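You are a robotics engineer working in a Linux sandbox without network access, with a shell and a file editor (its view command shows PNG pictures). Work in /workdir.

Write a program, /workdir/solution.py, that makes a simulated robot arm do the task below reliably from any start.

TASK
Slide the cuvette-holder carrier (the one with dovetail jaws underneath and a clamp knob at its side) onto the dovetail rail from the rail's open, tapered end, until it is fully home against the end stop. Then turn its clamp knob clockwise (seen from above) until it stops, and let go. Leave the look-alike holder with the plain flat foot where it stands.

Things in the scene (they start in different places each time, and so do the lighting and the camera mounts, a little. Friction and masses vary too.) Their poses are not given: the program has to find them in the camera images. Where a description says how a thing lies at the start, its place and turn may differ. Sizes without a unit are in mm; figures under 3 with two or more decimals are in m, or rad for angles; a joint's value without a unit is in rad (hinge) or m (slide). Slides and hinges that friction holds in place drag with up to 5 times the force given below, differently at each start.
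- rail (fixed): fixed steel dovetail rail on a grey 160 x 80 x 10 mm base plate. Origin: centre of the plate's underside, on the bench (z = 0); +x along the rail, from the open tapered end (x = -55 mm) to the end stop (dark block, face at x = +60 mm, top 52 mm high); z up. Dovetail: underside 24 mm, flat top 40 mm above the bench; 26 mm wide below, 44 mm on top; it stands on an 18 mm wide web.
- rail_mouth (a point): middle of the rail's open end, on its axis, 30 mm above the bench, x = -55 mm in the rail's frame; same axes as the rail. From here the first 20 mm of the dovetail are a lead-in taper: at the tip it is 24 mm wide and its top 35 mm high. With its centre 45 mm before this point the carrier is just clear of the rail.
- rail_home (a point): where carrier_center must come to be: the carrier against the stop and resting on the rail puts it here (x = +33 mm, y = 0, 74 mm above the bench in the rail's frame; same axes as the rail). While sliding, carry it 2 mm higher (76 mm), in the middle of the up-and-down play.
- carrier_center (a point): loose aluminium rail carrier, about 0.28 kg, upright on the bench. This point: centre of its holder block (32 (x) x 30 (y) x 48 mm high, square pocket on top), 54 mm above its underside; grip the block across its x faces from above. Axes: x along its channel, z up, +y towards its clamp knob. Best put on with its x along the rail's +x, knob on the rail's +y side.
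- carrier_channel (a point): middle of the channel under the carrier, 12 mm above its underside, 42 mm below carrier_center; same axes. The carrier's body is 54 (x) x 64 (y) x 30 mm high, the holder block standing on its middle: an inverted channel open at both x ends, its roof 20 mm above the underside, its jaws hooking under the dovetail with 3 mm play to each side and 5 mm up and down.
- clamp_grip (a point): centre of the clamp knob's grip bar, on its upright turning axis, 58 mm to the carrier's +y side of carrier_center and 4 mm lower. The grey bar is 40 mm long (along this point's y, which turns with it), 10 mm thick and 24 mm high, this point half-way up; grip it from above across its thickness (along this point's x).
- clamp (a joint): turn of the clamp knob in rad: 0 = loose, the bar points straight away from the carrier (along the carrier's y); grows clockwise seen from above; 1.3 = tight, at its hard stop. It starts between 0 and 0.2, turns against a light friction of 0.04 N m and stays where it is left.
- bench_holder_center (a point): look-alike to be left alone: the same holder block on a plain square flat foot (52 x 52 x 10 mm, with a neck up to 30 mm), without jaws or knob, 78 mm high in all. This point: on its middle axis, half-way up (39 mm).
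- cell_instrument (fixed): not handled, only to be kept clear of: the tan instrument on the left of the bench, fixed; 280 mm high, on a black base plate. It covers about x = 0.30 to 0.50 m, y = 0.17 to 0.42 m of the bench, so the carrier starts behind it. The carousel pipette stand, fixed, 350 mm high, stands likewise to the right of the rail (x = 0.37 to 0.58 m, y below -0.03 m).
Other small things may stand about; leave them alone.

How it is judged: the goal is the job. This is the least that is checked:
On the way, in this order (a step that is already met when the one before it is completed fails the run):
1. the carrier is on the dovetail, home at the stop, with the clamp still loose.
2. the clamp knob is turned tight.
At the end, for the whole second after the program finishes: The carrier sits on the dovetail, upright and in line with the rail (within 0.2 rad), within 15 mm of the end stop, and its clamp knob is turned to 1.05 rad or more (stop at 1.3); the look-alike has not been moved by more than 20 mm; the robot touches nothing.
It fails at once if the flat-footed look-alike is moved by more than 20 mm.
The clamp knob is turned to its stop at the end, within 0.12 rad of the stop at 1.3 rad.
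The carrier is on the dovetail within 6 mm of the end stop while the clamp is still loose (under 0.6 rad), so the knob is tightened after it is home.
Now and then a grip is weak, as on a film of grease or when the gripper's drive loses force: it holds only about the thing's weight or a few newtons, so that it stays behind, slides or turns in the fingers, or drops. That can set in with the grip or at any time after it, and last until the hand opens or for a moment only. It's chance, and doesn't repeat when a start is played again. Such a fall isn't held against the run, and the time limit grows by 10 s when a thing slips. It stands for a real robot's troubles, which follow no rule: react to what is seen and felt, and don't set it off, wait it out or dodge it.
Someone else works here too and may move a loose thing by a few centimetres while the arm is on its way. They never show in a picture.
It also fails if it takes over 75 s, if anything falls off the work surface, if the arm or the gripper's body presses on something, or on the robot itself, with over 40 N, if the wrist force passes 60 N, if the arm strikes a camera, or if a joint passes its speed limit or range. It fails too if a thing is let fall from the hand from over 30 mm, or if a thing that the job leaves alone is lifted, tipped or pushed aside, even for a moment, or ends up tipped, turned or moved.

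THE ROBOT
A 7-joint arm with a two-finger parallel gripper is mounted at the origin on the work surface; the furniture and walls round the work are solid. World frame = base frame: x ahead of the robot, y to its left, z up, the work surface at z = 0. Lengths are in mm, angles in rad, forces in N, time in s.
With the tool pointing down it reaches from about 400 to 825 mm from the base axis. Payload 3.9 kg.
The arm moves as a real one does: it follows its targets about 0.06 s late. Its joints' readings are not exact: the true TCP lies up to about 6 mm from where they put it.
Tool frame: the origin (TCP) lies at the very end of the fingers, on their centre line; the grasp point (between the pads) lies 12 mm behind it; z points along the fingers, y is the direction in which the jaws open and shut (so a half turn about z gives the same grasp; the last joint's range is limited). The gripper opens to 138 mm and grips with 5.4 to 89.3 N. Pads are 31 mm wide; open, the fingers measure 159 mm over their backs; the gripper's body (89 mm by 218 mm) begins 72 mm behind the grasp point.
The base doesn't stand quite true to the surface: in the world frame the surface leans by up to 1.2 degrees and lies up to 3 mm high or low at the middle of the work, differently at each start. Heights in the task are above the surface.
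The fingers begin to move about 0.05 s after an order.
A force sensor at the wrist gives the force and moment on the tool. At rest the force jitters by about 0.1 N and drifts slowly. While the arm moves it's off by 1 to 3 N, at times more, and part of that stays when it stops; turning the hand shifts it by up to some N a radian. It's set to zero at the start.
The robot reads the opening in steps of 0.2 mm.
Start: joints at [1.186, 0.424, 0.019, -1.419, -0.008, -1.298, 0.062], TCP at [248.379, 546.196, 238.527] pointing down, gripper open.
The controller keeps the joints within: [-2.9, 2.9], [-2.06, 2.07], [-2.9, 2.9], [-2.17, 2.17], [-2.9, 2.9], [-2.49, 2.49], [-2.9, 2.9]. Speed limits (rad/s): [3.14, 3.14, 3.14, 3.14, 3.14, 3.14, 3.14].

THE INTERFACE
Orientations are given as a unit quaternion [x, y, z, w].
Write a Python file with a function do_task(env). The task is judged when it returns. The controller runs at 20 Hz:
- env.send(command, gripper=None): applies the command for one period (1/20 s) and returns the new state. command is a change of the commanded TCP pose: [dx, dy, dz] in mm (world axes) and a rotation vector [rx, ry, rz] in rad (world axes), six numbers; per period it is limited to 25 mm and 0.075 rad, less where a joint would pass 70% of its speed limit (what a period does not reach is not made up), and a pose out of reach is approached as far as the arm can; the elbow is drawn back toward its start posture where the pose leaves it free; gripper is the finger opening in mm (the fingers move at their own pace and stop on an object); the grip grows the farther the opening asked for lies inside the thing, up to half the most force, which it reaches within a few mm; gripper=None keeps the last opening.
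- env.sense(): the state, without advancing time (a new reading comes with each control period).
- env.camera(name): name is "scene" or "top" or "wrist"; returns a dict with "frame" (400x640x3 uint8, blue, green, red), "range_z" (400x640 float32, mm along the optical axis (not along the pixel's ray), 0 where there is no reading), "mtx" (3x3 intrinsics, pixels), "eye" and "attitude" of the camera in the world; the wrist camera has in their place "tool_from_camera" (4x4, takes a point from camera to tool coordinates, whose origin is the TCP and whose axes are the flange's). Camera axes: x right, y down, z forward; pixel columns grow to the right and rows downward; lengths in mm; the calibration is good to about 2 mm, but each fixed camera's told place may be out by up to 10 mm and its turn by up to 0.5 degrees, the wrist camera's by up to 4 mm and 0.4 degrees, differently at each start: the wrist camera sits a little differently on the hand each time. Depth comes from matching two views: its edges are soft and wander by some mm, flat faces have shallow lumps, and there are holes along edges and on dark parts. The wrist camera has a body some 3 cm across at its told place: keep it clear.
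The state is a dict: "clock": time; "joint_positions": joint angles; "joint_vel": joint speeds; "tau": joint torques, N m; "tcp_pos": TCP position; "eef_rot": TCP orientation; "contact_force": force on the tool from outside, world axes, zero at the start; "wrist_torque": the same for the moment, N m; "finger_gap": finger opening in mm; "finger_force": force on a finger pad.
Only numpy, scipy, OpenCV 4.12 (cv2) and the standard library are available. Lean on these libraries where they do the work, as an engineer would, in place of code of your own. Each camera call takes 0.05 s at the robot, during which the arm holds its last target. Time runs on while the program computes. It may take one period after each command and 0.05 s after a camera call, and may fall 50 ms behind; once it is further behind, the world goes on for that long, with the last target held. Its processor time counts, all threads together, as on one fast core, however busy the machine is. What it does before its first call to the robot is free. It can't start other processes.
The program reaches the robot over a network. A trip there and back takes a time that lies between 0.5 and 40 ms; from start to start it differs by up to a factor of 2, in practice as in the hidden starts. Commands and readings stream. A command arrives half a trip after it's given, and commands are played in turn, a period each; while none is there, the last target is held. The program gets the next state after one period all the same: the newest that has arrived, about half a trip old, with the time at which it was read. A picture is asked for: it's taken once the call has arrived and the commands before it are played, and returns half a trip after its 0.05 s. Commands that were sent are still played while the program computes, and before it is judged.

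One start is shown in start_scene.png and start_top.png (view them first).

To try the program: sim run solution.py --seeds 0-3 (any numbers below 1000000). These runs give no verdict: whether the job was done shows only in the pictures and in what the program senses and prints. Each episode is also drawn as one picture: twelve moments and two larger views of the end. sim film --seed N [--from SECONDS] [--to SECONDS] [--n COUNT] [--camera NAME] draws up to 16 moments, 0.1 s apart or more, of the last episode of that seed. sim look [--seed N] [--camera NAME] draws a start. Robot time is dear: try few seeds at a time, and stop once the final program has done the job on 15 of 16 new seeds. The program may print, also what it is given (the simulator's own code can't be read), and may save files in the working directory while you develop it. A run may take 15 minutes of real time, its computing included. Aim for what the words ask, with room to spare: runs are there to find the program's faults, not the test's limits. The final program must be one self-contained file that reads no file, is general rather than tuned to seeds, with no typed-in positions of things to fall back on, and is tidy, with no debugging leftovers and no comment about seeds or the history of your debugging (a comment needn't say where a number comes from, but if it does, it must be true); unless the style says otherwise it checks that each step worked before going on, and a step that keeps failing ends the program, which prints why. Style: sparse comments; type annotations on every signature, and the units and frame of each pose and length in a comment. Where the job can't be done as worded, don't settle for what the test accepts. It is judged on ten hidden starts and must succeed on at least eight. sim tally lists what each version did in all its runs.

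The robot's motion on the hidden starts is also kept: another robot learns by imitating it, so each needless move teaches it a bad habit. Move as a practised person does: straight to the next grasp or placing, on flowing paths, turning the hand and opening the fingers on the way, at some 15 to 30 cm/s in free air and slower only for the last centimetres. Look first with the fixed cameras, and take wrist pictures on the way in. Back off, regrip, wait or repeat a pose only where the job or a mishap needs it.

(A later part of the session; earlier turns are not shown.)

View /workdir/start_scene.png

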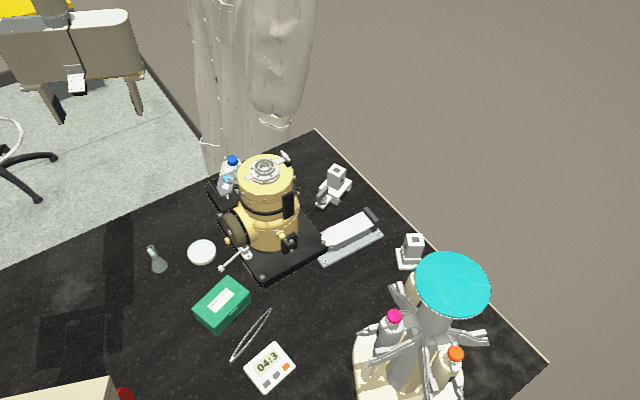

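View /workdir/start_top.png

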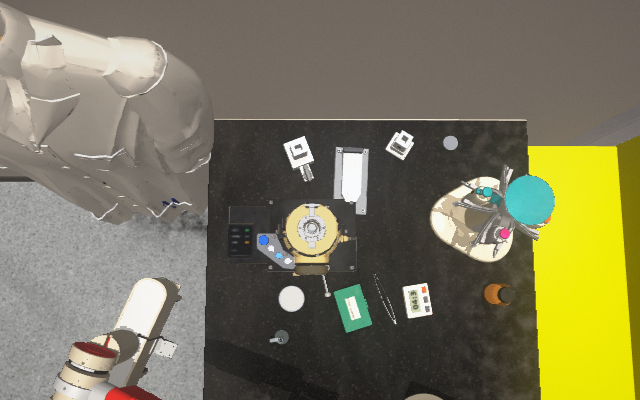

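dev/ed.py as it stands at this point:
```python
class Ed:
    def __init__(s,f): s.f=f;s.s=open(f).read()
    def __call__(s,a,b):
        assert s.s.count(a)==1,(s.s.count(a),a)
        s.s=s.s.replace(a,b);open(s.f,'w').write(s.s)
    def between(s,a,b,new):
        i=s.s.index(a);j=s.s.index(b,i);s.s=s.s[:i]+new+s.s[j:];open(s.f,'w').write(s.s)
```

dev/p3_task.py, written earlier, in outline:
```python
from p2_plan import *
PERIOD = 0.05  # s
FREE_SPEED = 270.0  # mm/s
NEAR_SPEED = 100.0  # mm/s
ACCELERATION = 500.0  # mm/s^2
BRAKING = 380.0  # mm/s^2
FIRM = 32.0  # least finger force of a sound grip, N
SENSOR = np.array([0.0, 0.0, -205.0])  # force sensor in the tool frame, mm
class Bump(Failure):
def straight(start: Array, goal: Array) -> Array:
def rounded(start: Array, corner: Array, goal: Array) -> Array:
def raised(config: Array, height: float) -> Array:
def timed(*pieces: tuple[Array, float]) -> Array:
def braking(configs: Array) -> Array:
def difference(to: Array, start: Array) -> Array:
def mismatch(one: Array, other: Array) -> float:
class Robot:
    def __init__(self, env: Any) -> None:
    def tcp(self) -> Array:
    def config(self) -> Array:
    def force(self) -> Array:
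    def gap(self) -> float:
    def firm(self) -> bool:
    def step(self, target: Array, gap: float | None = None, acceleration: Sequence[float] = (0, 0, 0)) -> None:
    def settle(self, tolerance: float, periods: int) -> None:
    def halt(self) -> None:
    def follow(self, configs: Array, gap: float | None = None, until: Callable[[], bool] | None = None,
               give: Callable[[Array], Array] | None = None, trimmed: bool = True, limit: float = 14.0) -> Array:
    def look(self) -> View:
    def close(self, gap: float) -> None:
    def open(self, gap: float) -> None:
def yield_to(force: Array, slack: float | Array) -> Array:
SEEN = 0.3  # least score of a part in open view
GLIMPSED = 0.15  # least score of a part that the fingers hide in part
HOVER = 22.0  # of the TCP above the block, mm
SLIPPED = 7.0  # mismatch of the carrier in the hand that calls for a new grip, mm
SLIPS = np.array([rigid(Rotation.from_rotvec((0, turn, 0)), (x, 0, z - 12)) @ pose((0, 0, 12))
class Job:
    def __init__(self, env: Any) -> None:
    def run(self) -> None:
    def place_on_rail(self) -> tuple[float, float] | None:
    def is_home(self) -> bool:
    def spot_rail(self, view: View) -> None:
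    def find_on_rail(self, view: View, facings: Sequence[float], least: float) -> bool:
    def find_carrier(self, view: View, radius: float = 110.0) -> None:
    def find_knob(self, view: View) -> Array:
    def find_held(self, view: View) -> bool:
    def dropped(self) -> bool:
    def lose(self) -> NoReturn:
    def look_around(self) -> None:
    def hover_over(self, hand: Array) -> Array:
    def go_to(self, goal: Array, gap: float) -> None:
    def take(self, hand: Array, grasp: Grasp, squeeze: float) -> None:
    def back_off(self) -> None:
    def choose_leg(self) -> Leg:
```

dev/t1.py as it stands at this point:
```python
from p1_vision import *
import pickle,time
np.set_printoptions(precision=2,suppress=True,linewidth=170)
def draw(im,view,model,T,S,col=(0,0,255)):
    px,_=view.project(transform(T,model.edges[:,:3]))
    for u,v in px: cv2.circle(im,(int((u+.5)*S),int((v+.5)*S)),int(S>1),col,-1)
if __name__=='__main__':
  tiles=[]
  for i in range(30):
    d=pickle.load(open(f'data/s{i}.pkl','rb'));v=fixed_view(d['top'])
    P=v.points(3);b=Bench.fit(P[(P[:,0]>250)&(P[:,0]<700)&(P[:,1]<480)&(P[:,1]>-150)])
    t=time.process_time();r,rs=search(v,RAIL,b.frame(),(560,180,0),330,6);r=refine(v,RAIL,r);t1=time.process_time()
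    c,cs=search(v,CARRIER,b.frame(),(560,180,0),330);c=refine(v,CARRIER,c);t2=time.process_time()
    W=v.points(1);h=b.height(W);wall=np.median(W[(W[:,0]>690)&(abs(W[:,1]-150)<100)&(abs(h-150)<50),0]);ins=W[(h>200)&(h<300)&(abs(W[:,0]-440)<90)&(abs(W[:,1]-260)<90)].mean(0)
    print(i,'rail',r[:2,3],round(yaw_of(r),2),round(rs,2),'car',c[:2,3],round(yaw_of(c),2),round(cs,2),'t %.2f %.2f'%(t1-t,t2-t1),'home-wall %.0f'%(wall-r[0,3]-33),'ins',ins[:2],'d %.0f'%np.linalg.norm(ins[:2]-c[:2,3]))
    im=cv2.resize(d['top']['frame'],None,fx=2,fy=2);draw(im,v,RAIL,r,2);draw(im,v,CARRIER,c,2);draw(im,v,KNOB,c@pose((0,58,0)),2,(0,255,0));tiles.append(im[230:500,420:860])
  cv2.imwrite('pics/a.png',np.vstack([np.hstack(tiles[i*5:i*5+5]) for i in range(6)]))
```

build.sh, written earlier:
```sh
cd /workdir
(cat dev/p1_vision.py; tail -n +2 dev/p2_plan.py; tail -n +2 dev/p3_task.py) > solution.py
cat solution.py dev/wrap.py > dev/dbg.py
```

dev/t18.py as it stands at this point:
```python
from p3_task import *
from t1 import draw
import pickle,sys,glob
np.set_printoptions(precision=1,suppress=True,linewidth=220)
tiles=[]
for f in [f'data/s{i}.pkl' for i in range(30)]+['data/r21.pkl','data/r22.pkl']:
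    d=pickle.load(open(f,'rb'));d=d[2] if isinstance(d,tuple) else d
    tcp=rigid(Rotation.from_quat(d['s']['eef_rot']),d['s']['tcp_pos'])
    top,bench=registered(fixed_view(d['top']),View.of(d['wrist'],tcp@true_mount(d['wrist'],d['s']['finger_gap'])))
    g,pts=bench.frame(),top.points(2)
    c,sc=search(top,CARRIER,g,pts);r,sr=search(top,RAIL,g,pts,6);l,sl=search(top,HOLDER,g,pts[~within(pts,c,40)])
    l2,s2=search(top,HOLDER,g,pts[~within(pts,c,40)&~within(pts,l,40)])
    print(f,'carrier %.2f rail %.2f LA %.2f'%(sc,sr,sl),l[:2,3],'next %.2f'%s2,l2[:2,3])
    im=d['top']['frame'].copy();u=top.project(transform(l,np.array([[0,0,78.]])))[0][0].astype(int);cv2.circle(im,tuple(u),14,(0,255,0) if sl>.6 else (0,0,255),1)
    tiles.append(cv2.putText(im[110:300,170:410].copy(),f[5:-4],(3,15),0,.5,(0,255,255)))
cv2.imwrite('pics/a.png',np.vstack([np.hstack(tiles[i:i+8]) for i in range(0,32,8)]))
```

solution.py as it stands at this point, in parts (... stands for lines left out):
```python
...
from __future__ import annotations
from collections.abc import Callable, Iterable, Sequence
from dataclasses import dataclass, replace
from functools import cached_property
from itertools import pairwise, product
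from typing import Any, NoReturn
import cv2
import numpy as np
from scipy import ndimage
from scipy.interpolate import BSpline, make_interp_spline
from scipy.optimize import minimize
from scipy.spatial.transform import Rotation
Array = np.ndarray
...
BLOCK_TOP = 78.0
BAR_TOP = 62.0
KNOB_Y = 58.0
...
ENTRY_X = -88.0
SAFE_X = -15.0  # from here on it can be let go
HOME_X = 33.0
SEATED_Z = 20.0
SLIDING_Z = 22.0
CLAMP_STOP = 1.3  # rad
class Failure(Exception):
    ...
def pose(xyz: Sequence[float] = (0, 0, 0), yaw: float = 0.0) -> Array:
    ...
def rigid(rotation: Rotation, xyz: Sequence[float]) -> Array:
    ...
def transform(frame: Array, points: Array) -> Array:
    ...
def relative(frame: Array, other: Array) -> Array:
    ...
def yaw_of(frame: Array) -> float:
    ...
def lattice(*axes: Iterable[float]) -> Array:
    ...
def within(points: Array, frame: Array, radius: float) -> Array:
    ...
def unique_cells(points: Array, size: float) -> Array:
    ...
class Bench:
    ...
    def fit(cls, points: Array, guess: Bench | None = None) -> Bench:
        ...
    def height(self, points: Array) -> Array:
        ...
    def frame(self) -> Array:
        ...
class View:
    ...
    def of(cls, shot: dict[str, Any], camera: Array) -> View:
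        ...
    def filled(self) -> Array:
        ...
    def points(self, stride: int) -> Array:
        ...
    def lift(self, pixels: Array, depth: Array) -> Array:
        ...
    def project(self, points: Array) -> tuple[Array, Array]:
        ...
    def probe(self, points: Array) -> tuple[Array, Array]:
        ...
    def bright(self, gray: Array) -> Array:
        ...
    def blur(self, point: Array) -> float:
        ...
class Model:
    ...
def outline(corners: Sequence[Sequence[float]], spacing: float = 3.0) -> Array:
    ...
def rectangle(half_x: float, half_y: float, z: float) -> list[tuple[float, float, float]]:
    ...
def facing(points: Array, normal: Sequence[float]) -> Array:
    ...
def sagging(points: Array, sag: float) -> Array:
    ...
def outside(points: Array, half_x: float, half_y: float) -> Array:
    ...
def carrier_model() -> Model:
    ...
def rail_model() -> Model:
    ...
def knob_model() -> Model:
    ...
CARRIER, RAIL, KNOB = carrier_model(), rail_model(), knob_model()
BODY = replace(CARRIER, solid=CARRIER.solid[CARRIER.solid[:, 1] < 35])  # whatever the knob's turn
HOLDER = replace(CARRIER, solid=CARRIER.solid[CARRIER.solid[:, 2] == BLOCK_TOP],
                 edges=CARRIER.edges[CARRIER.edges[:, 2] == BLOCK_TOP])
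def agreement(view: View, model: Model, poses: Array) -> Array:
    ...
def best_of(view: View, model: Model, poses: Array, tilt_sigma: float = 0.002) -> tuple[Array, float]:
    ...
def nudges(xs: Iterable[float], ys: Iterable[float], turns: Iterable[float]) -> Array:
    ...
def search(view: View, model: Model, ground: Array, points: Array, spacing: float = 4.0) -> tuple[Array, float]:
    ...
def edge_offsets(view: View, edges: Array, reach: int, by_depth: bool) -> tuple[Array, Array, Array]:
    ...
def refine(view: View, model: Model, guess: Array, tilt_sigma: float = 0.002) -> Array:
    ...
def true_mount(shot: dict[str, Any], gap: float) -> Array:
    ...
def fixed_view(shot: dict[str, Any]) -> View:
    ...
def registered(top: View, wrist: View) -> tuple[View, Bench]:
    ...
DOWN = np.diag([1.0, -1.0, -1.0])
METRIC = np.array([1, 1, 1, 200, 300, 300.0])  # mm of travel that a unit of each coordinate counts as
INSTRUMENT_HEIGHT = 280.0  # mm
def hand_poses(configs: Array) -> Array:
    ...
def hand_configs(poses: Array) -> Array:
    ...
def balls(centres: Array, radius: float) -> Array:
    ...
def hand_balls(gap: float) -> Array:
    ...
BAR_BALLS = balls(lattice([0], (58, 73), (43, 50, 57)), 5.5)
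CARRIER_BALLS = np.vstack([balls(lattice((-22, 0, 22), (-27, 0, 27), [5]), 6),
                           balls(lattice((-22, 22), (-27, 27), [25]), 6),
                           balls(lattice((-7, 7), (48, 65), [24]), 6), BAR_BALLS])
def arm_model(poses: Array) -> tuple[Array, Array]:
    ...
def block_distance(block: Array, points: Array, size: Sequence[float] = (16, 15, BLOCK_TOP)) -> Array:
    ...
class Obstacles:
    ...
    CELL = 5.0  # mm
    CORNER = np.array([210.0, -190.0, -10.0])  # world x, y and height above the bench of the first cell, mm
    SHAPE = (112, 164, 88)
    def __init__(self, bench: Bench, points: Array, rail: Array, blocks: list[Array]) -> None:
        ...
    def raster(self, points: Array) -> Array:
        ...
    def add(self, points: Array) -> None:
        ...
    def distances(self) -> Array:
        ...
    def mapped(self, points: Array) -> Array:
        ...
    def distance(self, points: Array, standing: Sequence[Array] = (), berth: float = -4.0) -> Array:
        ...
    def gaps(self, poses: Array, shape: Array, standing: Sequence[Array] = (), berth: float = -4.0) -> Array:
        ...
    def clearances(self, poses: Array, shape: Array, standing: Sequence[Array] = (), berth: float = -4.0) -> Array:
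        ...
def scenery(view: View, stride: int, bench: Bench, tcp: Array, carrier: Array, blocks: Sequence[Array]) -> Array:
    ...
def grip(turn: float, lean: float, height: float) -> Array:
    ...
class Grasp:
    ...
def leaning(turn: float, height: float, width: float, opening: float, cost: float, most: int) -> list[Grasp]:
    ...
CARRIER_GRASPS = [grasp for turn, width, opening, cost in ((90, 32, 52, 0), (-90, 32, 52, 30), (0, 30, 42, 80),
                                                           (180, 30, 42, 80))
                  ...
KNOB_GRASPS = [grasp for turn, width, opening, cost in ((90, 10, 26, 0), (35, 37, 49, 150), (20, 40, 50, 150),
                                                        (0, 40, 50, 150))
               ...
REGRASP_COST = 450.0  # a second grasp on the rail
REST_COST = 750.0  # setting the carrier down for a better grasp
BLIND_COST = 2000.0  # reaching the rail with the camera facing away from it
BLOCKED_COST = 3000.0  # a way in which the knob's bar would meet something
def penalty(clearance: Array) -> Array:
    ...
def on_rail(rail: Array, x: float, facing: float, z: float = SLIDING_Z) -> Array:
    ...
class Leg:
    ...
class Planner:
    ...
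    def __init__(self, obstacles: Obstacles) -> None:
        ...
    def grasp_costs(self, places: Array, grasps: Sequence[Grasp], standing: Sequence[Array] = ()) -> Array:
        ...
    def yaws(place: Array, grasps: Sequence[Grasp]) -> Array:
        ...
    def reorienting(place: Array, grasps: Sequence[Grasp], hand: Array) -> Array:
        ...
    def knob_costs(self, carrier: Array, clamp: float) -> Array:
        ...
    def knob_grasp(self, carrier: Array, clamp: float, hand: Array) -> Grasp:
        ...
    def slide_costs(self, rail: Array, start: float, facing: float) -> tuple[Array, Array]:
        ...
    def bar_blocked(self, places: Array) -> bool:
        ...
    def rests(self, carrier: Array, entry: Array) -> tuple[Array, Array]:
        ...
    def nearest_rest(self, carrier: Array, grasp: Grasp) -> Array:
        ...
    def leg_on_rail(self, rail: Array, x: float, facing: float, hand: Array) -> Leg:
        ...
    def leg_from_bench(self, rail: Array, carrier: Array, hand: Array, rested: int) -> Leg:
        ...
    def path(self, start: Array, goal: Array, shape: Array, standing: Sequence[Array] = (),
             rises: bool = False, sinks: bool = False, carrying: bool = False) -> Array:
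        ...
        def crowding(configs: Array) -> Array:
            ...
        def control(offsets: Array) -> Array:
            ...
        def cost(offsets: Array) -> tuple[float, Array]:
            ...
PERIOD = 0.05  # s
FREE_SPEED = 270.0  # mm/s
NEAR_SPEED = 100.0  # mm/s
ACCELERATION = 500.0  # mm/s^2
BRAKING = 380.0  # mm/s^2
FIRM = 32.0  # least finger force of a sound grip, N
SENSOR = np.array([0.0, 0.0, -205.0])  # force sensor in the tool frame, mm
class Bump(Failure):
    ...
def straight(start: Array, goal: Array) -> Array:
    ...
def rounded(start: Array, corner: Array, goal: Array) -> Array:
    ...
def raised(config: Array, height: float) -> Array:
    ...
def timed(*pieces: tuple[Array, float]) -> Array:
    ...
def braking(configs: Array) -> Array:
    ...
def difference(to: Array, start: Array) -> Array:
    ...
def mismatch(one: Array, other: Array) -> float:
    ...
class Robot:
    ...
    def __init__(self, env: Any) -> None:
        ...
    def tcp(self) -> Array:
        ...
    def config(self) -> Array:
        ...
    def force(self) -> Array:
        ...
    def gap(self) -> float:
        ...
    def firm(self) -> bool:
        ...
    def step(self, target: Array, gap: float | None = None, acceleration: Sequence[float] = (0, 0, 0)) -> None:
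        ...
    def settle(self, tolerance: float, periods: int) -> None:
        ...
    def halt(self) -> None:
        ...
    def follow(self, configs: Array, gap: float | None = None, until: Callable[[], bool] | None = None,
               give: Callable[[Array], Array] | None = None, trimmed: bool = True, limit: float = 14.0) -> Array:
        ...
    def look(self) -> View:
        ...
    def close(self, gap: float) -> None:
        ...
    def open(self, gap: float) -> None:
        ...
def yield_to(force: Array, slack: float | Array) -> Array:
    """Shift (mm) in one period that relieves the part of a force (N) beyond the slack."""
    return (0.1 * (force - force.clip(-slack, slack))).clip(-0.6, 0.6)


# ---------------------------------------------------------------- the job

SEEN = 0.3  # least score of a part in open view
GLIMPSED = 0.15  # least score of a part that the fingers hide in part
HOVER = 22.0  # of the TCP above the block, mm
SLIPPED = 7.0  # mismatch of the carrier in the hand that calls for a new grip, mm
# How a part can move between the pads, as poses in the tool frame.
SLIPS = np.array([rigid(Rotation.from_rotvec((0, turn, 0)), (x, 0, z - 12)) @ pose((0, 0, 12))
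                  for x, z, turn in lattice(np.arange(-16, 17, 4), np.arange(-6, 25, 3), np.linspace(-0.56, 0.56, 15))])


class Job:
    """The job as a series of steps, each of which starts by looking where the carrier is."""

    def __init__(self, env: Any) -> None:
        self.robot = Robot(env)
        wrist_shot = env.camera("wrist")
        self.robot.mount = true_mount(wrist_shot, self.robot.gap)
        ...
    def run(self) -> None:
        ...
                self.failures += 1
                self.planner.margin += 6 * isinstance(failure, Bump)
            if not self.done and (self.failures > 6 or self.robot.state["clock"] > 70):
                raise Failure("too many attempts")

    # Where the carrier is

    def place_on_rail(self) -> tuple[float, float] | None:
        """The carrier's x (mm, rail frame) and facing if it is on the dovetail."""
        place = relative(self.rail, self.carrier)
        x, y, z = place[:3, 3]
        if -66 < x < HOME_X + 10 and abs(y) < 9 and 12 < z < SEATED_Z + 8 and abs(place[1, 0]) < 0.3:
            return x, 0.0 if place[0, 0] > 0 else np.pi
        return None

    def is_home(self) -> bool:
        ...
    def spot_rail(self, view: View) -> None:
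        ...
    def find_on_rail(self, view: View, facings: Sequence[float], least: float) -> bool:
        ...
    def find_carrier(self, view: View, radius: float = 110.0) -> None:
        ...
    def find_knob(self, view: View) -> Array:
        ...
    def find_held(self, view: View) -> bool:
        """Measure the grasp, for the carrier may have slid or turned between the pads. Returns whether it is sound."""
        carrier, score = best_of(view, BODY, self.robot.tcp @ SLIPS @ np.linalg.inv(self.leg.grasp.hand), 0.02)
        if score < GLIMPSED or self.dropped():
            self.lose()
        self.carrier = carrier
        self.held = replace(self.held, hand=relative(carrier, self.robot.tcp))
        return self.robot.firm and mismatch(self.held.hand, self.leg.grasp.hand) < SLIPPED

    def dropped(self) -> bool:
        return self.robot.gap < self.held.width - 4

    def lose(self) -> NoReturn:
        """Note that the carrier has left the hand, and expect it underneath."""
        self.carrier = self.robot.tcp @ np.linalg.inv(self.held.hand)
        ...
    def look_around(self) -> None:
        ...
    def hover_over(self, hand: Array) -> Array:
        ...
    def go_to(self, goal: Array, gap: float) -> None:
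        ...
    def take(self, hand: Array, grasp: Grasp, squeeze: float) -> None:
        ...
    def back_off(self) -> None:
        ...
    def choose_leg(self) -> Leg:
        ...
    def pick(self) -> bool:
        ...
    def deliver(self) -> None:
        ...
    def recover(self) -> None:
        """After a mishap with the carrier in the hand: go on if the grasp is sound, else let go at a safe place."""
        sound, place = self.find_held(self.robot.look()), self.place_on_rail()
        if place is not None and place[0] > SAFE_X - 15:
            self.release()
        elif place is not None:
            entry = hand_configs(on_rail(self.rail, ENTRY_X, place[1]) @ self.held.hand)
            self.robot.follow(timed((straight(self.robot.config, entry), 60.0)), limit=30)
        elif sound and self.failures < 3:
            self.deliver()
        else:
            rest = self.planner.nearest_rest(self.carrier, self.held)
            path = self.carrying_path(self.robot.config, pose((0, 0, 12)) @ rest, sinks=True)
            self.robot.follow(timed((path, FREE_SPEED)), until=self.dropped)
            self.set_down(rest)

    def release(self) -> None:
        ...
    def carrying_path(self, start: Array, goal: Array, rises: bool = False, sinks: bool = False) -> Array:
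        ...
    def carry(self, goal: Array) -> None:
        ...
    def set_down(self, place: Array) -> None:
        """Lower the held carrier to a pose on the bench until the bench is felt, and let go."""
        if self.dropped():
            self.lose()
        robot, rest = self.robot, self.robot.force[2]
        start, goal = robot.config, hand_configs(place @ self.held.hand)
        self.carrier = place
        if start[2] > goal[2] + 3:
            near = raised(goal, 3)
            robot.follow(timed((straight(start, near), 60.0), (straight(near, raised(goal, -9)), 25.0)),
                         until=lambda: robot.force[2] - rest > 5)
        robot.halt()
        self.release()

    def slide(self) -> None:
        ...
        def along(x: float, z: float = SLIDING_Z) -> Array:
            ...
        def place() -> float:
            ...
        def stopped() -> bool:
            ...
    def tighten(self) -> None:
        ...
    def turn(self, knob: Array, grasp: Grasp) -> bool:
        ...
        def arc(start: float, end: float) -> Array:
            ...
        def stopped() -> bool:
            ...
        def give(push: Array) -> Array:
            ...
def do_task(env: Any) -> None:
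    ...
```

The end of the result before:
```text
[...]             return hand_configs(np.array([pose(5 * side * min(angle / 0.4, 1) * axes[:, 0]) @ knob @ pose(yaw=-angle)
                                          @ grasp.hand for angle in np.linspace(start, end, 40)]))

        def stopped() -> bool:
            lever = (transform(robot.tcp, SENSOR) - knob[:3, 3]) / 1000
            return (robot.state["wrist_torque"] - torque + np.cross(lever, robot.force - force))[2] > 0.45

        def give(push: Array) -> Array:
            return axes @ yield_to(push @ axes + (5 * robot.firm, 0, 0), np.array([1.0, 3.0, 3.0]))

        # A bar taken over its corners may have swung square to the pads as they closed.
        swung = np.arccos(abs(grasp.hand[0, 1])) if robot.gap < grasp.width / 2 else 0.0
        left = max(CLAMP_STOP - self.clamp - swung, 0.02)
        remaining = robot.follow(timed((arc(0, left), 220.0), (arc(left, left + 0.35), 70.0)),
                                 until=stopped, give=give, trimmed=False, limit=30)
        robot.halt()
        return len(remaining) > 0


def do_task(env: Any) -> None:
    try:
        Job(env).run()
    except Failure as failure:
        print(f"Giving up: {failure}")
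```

```bash
cd /workdir/dev; python - <<'E'
from ed import Ed
r=Ed('p3_task.py')
r.between("        carrier, score = best_of(view, BODY, self.robot.tcp @ SLIPS","    def dropped",'''        if self.dropped():
            self.lose()
        carrier, score = best_of(view, BODY, self.robot.tcp @ SLIPS @ np.linalg.inv(self.leg.grasp.hand), 0.02)
        if score > GLIMPSED:
            self.held = replace(self.held, hand=relative(carrier, self.robot.tcp))
        self.carrier = self.robot.tcp @ np.linalg.inv(self.held.hand)
        return score > GLIMPSED and self.robot.firm and mismatch(self.held.hand, self.leg.grasp.hand) < SLIPPED

''')
r('''    def place_on_rail(self) -> tuple[float, float] | None:
        """The carrier's x (mm, rail frame) and facing if it is on the dovetail."""''','''    def place_on_rail(self, least: float = -66.0) -> tuple[float, float] | None:
        """The carrier's x (mm, rail frame) and facing if it is on the dovetail, at least as far as `least`."""''')
r('if -66 < x <','if least < x <')
r('self.find_held(self.robot.look()), self.place_on_rail()','self.find_held(self.robot.look()), self.place_on_rail(ENTRY_X + 6)')
r('''"""The job as a series of steps, each of which starts by looking where the carrier is."""''','''"""The job as a series of steps, each of which starts by looking where the carrier is. Poses are in the world."""''')
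E
cd ..; bash dev/build.sh; sim run solution.py --seeds 100-103
```

```text
seed 100: ran (29.69 s, 1.35 s of it while the program computed)
  peaks (forces smoothed over 0.04 s; joint_speed as a share of its limit): {'wrist_N': 13.76, 'joint_speed': 0.49}
  printed:
    Done: the carrier is 0.9 mm short of home and the knob stands at 1.28 rad
seed 101: ran (20.47 s, 0.82 s of it while the program computed)
  peaks (forces smoothed over 0.04 s; joint_speed as a share of its limit): {'wrist_N': 7.85, 'joint_speed': 0.39}
  printed:
    Done: the carrier is 1.3 mm short of home and the knob stands at 1.30 rad
seed 102: ran (23.22 s, 0.86 s of it while the program computed)
  peaks (forces smoothed over 0.04 s; joint_speed as a share of its limit): {'wrist_N': 12.3, 'joint_speed': 0.43}; upsets: ['carrier was moved 26 mm at 2.6 s']
  printed:
    Done: the carrier is 0.3 mm short of home and the knob stands at 1.32 rad
seed 103: ran (1.72 s, 0.29 s of it while the program computed)
  peaks (forces smoothed over 0.04 s; joint_speed as a share of its limit): {'wrist_N': 0.23, 'joint_speed': 0.0}
  printed:
    Giving up: the rail or the carrier is not in the top picture
seed 100 drawn, picture: /workdir/pics/film_57_100.png
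seed 101 drawn, picture: /workdir/pics/film_57_101.png
seed 102 drawn, picture: /workdir/pics/film_57_102.png
4 run
```

```bash
cd /workdir; sim look --seed 103 --camera top; sim look --seed 103 --camera scene; ls -t pics | head -3; ls dev; cat dev/dump.py 2>/dev/null
```

View /workdir/pics/film_57_100.png

```text
picture: /workdir/pics/look_33.png
picture: /workdir/pics/look_34.png
look_34.png
look_33.png
film_57_102.png
build.sh
dbg.py
dump.py
ed.py
explore.py
p1_vision.py
p2_old.py
p2_plan.py
p3_old.py
p3_task.py
run.sh
show.py
t1.py
t10.py
t11.py
t12.py
t13.py
t14.py
t15.py
t16.py
t17.py
t18.py
t2.py
t3.py
t4.py
t5.py
t6.py
t7.py
t8.py
t9.py
util.py
v1.py
v2.py
v3.py
v4.py
v5.py
v6.py
v7.py
wrap.py
import pickle, numpy as np
def do_task(env):
    d={'s':env.sense()}
    for n in ('top','scene','wrist'):
        d[n]=env.camera(n)
    d['s2']=env.sense()
    tag=f"{d['top']['eye'][0]:.4f}"
    pickle.dump(d,open(f'/workdir/data/t{tag}.pkl','wb'))
    print('TAG',tag,(d['s2']['tcp_pos']-d['s']['tcp_pos']).round(1),d['s2']['tcp_pos'].round(1),d['s2']['clock'])
```

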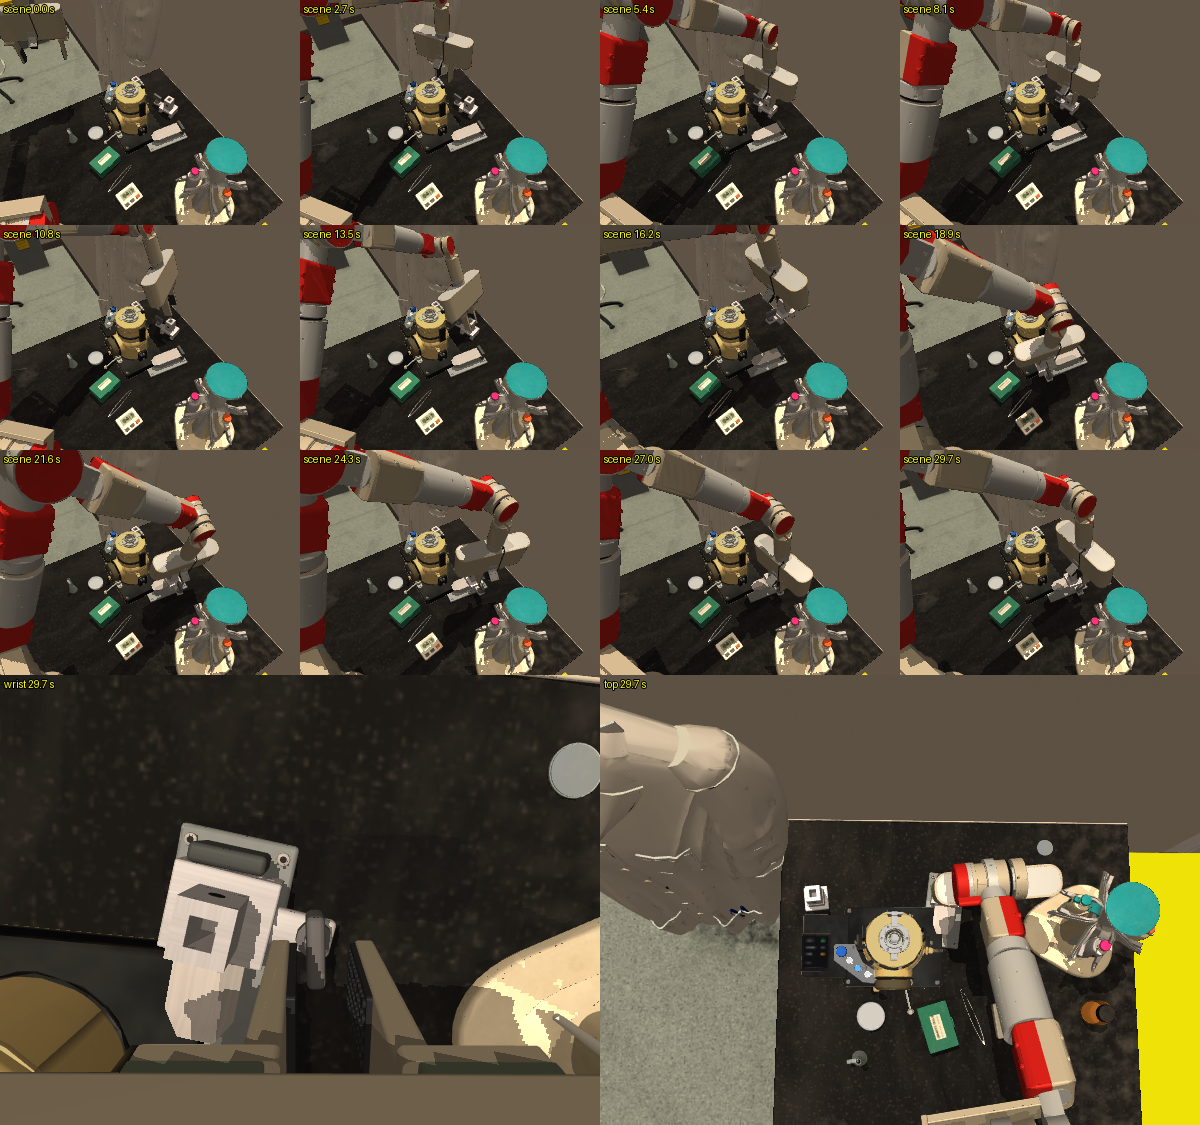

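View /workdir/pics/look_33.png

View /workdir/pics/look_34.png

```bash
cd /workdir; sim run dev/dump.py --seeds 103 | tee data/o.txt; mv data/t$(grep -oP 'TAG \K\S+' data/o.txt).pkl data/s103.pkl
```

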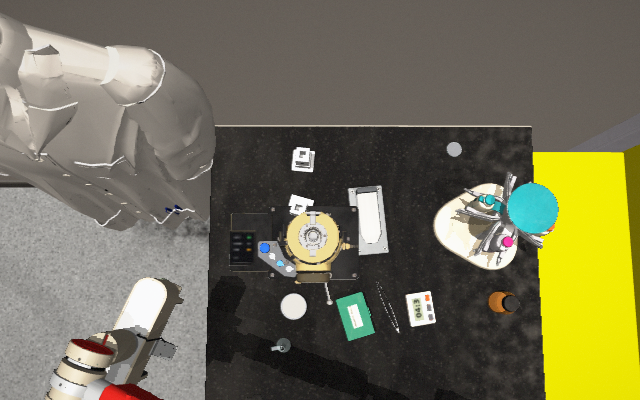

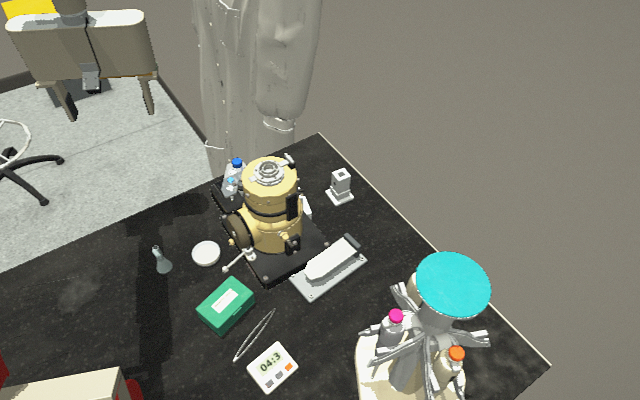

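```text
seed 103: ran (1.49 s)
  peaks (forces smoothed over 0.04 s; joint_speed as a share of its limit): {'wrist_N': 0.23, 'joint_speed': 0.0}
  printed:
    TAG 332.4206 [-0.1  0.1  0.1] [246.8 548.5 238.1] 0.1833
1 run
```

```bash
cd /workdir; export OMP_NUM_THREADS=1 OPENBLAS_NUM_THREADS=1; sim run dev/dump.py --seeds 30-68 > data/o.txt; python - <<'P'
import re,os
t=open('/workdir/data/o.txt').read()
for blk in re.split(r'(?m)^(?=seed \d+: )',t):
    m=re.match(r'seed (\d+): ',blk);g=re.search(r'TAG (\S+)',blk)
    if m and g: os.rename(f'/workdir/data/t{g[1]}.pkl',f'/workdir/data/s{m[1]}.pkl')
P
cat > dev/t18.py <<'E'
from p3_task import *
from t1 import draw
import pickle,sys,glob
np.set_printoptions(precision=1,suppress=True,linewidth=220)
tiles=[]
for f in [f'data/s{i}.pkl' for i in [*range(30,69),103]]:
    d=pickle.load(open(f,'rb'));d=d[2] if isinstance(d,tuple) else d
    tcp=rigid(Rotation.from_quat(d['s']['eef_rot']),d['s']['tcp_pos'])
    top,bench=registered(fixed_view(d['top']),View.of(d['wrist'],tcp@true_mount(d['wrist'],d['s']['finger_gap'])))
    g,pts=bench.frame(),top.points(2)
    c,sc=search(top,CARRIER,g,pts);r,sr=search(top,RAIL,g,pts,6);l,sl=search(top,HOLDER,g,pts[~within(pts,c,40)&within(pts,(c+r)/2,330)])
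    c2,s2=search(top,CARRIER,g,pts[~within(pts,c,40)])
    print(f,'carrier %.2f rail %.2f LA %.2f'%(sc,sr,sl),c[:2,3],r[:2,3],l[:2,3],'next %.2f'%s2,c2[:2,3])
    im=d['top']['frame'].copy();u=top.project(transform(l,np.array([[0,0,78.]])))[0][0].astype(int);cv2.circle(im,tuple(u),14,(0,255,0) if sl>.3 else (0,0,255),1)
    u=top.project(transform(c,np.array([[0,0,78.],[0,78,62]])))[0].astype(int);cv2.line(im,tuple(u[0]),tuple(u[1]),(0,0,255),1)
    tiles.append(cv2.putText(im[110:300,190:430].copy(),f[5:-4]+' %.2f'%sc,(3,15),0,.5,(0,255,255)))
cv2.imwrite('pics/a.png',np.vstack([np.hstack(tiles[i:i+8]) for i in range(0,40,8)]))
E
python dev/t18.py
```

View /workdir/pics/a.png

```text
data/s30.pkl carrier 0.66 rail 0.72 LA 0.73 [564.5 210.3] [595.5  97.2] [592.1 346.7] next 0.26 [ 731.6 -292.2]
data/s31.pkl carrier 0.46 rail 0.74 LA 0.70 [499.9 419.7] [572.9  66.9] [608.5 215.8] next 0.33 [ 714.5 -478.2]
data/s32.pkl carrier 0.81 rail 0.77 LA 0.97 [612.1 220.5] [580.9 101.8] [575.5 312. ] next 0.27 [ 730.  -327.1]
data/s33.pkl carrier 0.79 rail 0.96 LA 0.47 [566.5 247.9] [599.1 109.1] [728.2  51.4] next 0.10 [733.7  59.4]
data/s34.pkl carrier 0.42 rail 0.89 LA 0.35 [506.8 198.1] [559.7  65.3] [583.2 309.6] next 0.28 [735.4 -91.9]
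data/s35.pkl carrier 0.63 rail 0.83 LA 1.00 [586.8 227.8] [463.9 132.6] [573.9 352.9] next 0.33 [439.7 169.5]
data/s36.pkl carrier 0.75 rail 0.94 LA 0.88 [595.2 264.6] [530.   64.9] [499.  180.9] next 0.27 [497.7 181. ]
data/s37.pkl carrier 0.58 rail 0.91 LA 0.39 [610.7 211.7] [559.5  93.9] [465.4 326.6] next 0.06 [ 736.7 -171.4]
data/s38.pkl carrier 0.78 rail 0.84 LA 0.95 [590.2 316.1] [487.  85.] [638.2 408.5] next 0.23 [733.8  27.8]
data/s39.pkl carrier 0.60 rail 0.84 LA 0.73 [589.4 285.6] [524.6  84. ] [553.2 365.9] next 0.33 [ 739.3 -359.2]
data/s40.pkl carrier 0.56 rail 0.96 LA 1.00 [511.8 160. ] [568.8  34.1] [581.  291.8] next 0.14 [562.9 639.3]
data/s41.pkl carrier 0.29 rail 0.79 LA 1.00 [729.6  80.8] [513.7  82.9] [557.9 340.4] next 0.27 [740.  271.2]
data/s42.pkl carrier 0.60 rail 0.76 LA 0.91 [491.8 395.3] [606.  113.5] [552.4 216.5] next 0.24 [545.7 219.1]
data/s43.pkl carrier 0.50 rail 0.95 LA 0.70 [470.4 399.1] [541.1  54.9] [606.7 206.2] next 0.26 [ 732.2 -398.1]
data/s44.pkl carrier 0.70 rail 0.74 LA 0.84 [504.6 427.6] [605.5  33.8] [557.2 227. ] next 0.29 [732.9 410.7]
data/s45.pkl carrier 0.66 rail 0.77 LA 0.83 [622.5 215.8] [502.5  91.2] [546.7 317.4] next 0.28 [ 733.1 -185.7]
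data/s46.pkl carrier 0.41 rail 0.82 LA 0.88 [526.  432.3] [490.2  74. ] [602.1 190.1] next 0.29 [729.4 382.1]
data/s47.pkl carrier 0.85 rail 0.82 LA 0.90 [620.1 197.5] [468.3 127.4] [573.3 316.9] next 0.28 [431.3 190.9]
data/s48.pkl carrier 0.65 rail 0.68 LA 0.79 [610.  178.8] [570.5  50.5] [640.3 301.1] next 0.29 [737.  216.6]
data/s49.pkl carrier 0.60 rail 0.85 LA 1.00 [497.7 400.7] [552.7 147.9] [509.5  38.2] next 0.17 [734.   -2.1]
data/s50.pkl carrier 0.79 rail 0.92 LA 0.90 [543. 394.] [518.2 132.3] [621.9 243.3] next 0.29 [729.6  61.9]
data/s51.pkl carrier 0.70 rail 0.81 LA 0.64 [614.1 153.3] [483.6  45.1] [588.  293.9] next 0.27 [ 723.2 -272.6]
data/s52.pkl carrier 0.54 rail 0.75 LA 0.69 [548.4 408.7] [552.8 147. ] [628.  272.4] next 0.12 [ 727.9 -279.7]
data/s53.pkl carrier 0.63 rail 0.63 LA 0.84 [645.1 112.4] [497.  181.9] [561.4 297. ] next 0.28 [446.4 197.4]
data/s54.pkl carrier 0.56 rail 0.66 LA 0.91 [610.3 292.7] [603.6 116.1] [570.3 371.6] next 0.25 [735.7 261.5]
data/s55.pkl carrier 0.67 rail 0.92 LA 0.90 [579.7 305.2] [545.1  74.8] [429.6 423.2] next 0.26 [429.3 422.8]
data/s56.pkl carrier 0.74 rail 0.89 LA 0.87 [542.3 318.7] [495.5  61.3] [586.3 195.9] next 0.05 [739.6 -62.7]
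data/s57.pkl carrier 0.46 rail 0.93 LA 0.77 [520.3 190.1] [572.8  61.9] [556.  337.7] next 0.22 [729.8 104. ]
data/s58.pkl carrier 0.73 rail 0.46 LA 0.90 [628.4  68.4] [504.5 189. ] [616. 293.] next 0.32 [452.4 194. ]
data/s59.pkl carrier 0.67 rail 0.91 LA 0.69 [466.2 149.6] [580.7  49.4] [556.4 294.3] next 0.25 [542.7 819.6]
data/s60.pkl carrier 0.60 rail 0.96 LA 0.94 [506.5 317.8] [498.3  37.1] [606.1 224.4] next 0.28 [735.4 -98.1]
data/s61.pkl carrier 0.48 rail 0.50 LA 0.60 [643.  142.2] [492.6 173. ] [562.7 329.8] next 0.28 [435. 193.]
data/s62.pkl carrier 0.64 rail 0.89 LA 0.71 [595.8 280. ] [586.4  51.1] [603.9 365.6] next 0.18 [733.5 394.3]
data/s63.pkl carrier 0.57 rail 0.80 LA 1.00 [477.3 383.7] [528.4 163.9] [658.7  78.8] next 0.30 [454.2 188.8]
data/s64.pkl carrier 0.55 rail 0.74 LA 0.83 [634.7 280.3] [505.8 159. ] [556.3 331.2] next 0.32 [437.2 192.8]
data/s65.pkl carrier 0.71 rail 0.71 LA 1.00 [590.3 284.1] [552.2 173.1] [644.9 392.7] next 0.28 [ 736.1 -277.2]
data/s66.pkl carrier 0.43 rail 0.92 LA 0.95 [506.2 203.8] [505.8  98.4] [553.8 327.1] next 0.31 [ 733.9 -379.9]
data/s67.pkl carrier 0.58 rail 0.86 LA 0.83 [532.2 257.8] [522.6  84.7] [631.3 174.5] next 0.01 [741.1 459. ]
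data/s68.pkl carrier 0.39 rail 0.93 LA 0.90 [520.4 210. ] [485.4  76.7] [634.1 207.2] next 0.27 [736.7 211. ]
data/s103.pkl carrier 0.27 rail 0.83 LA 0.90 [441.8 184.8] [496.  131.5] [636.6 284.3] next 0.17 [515.9 292.2]
```

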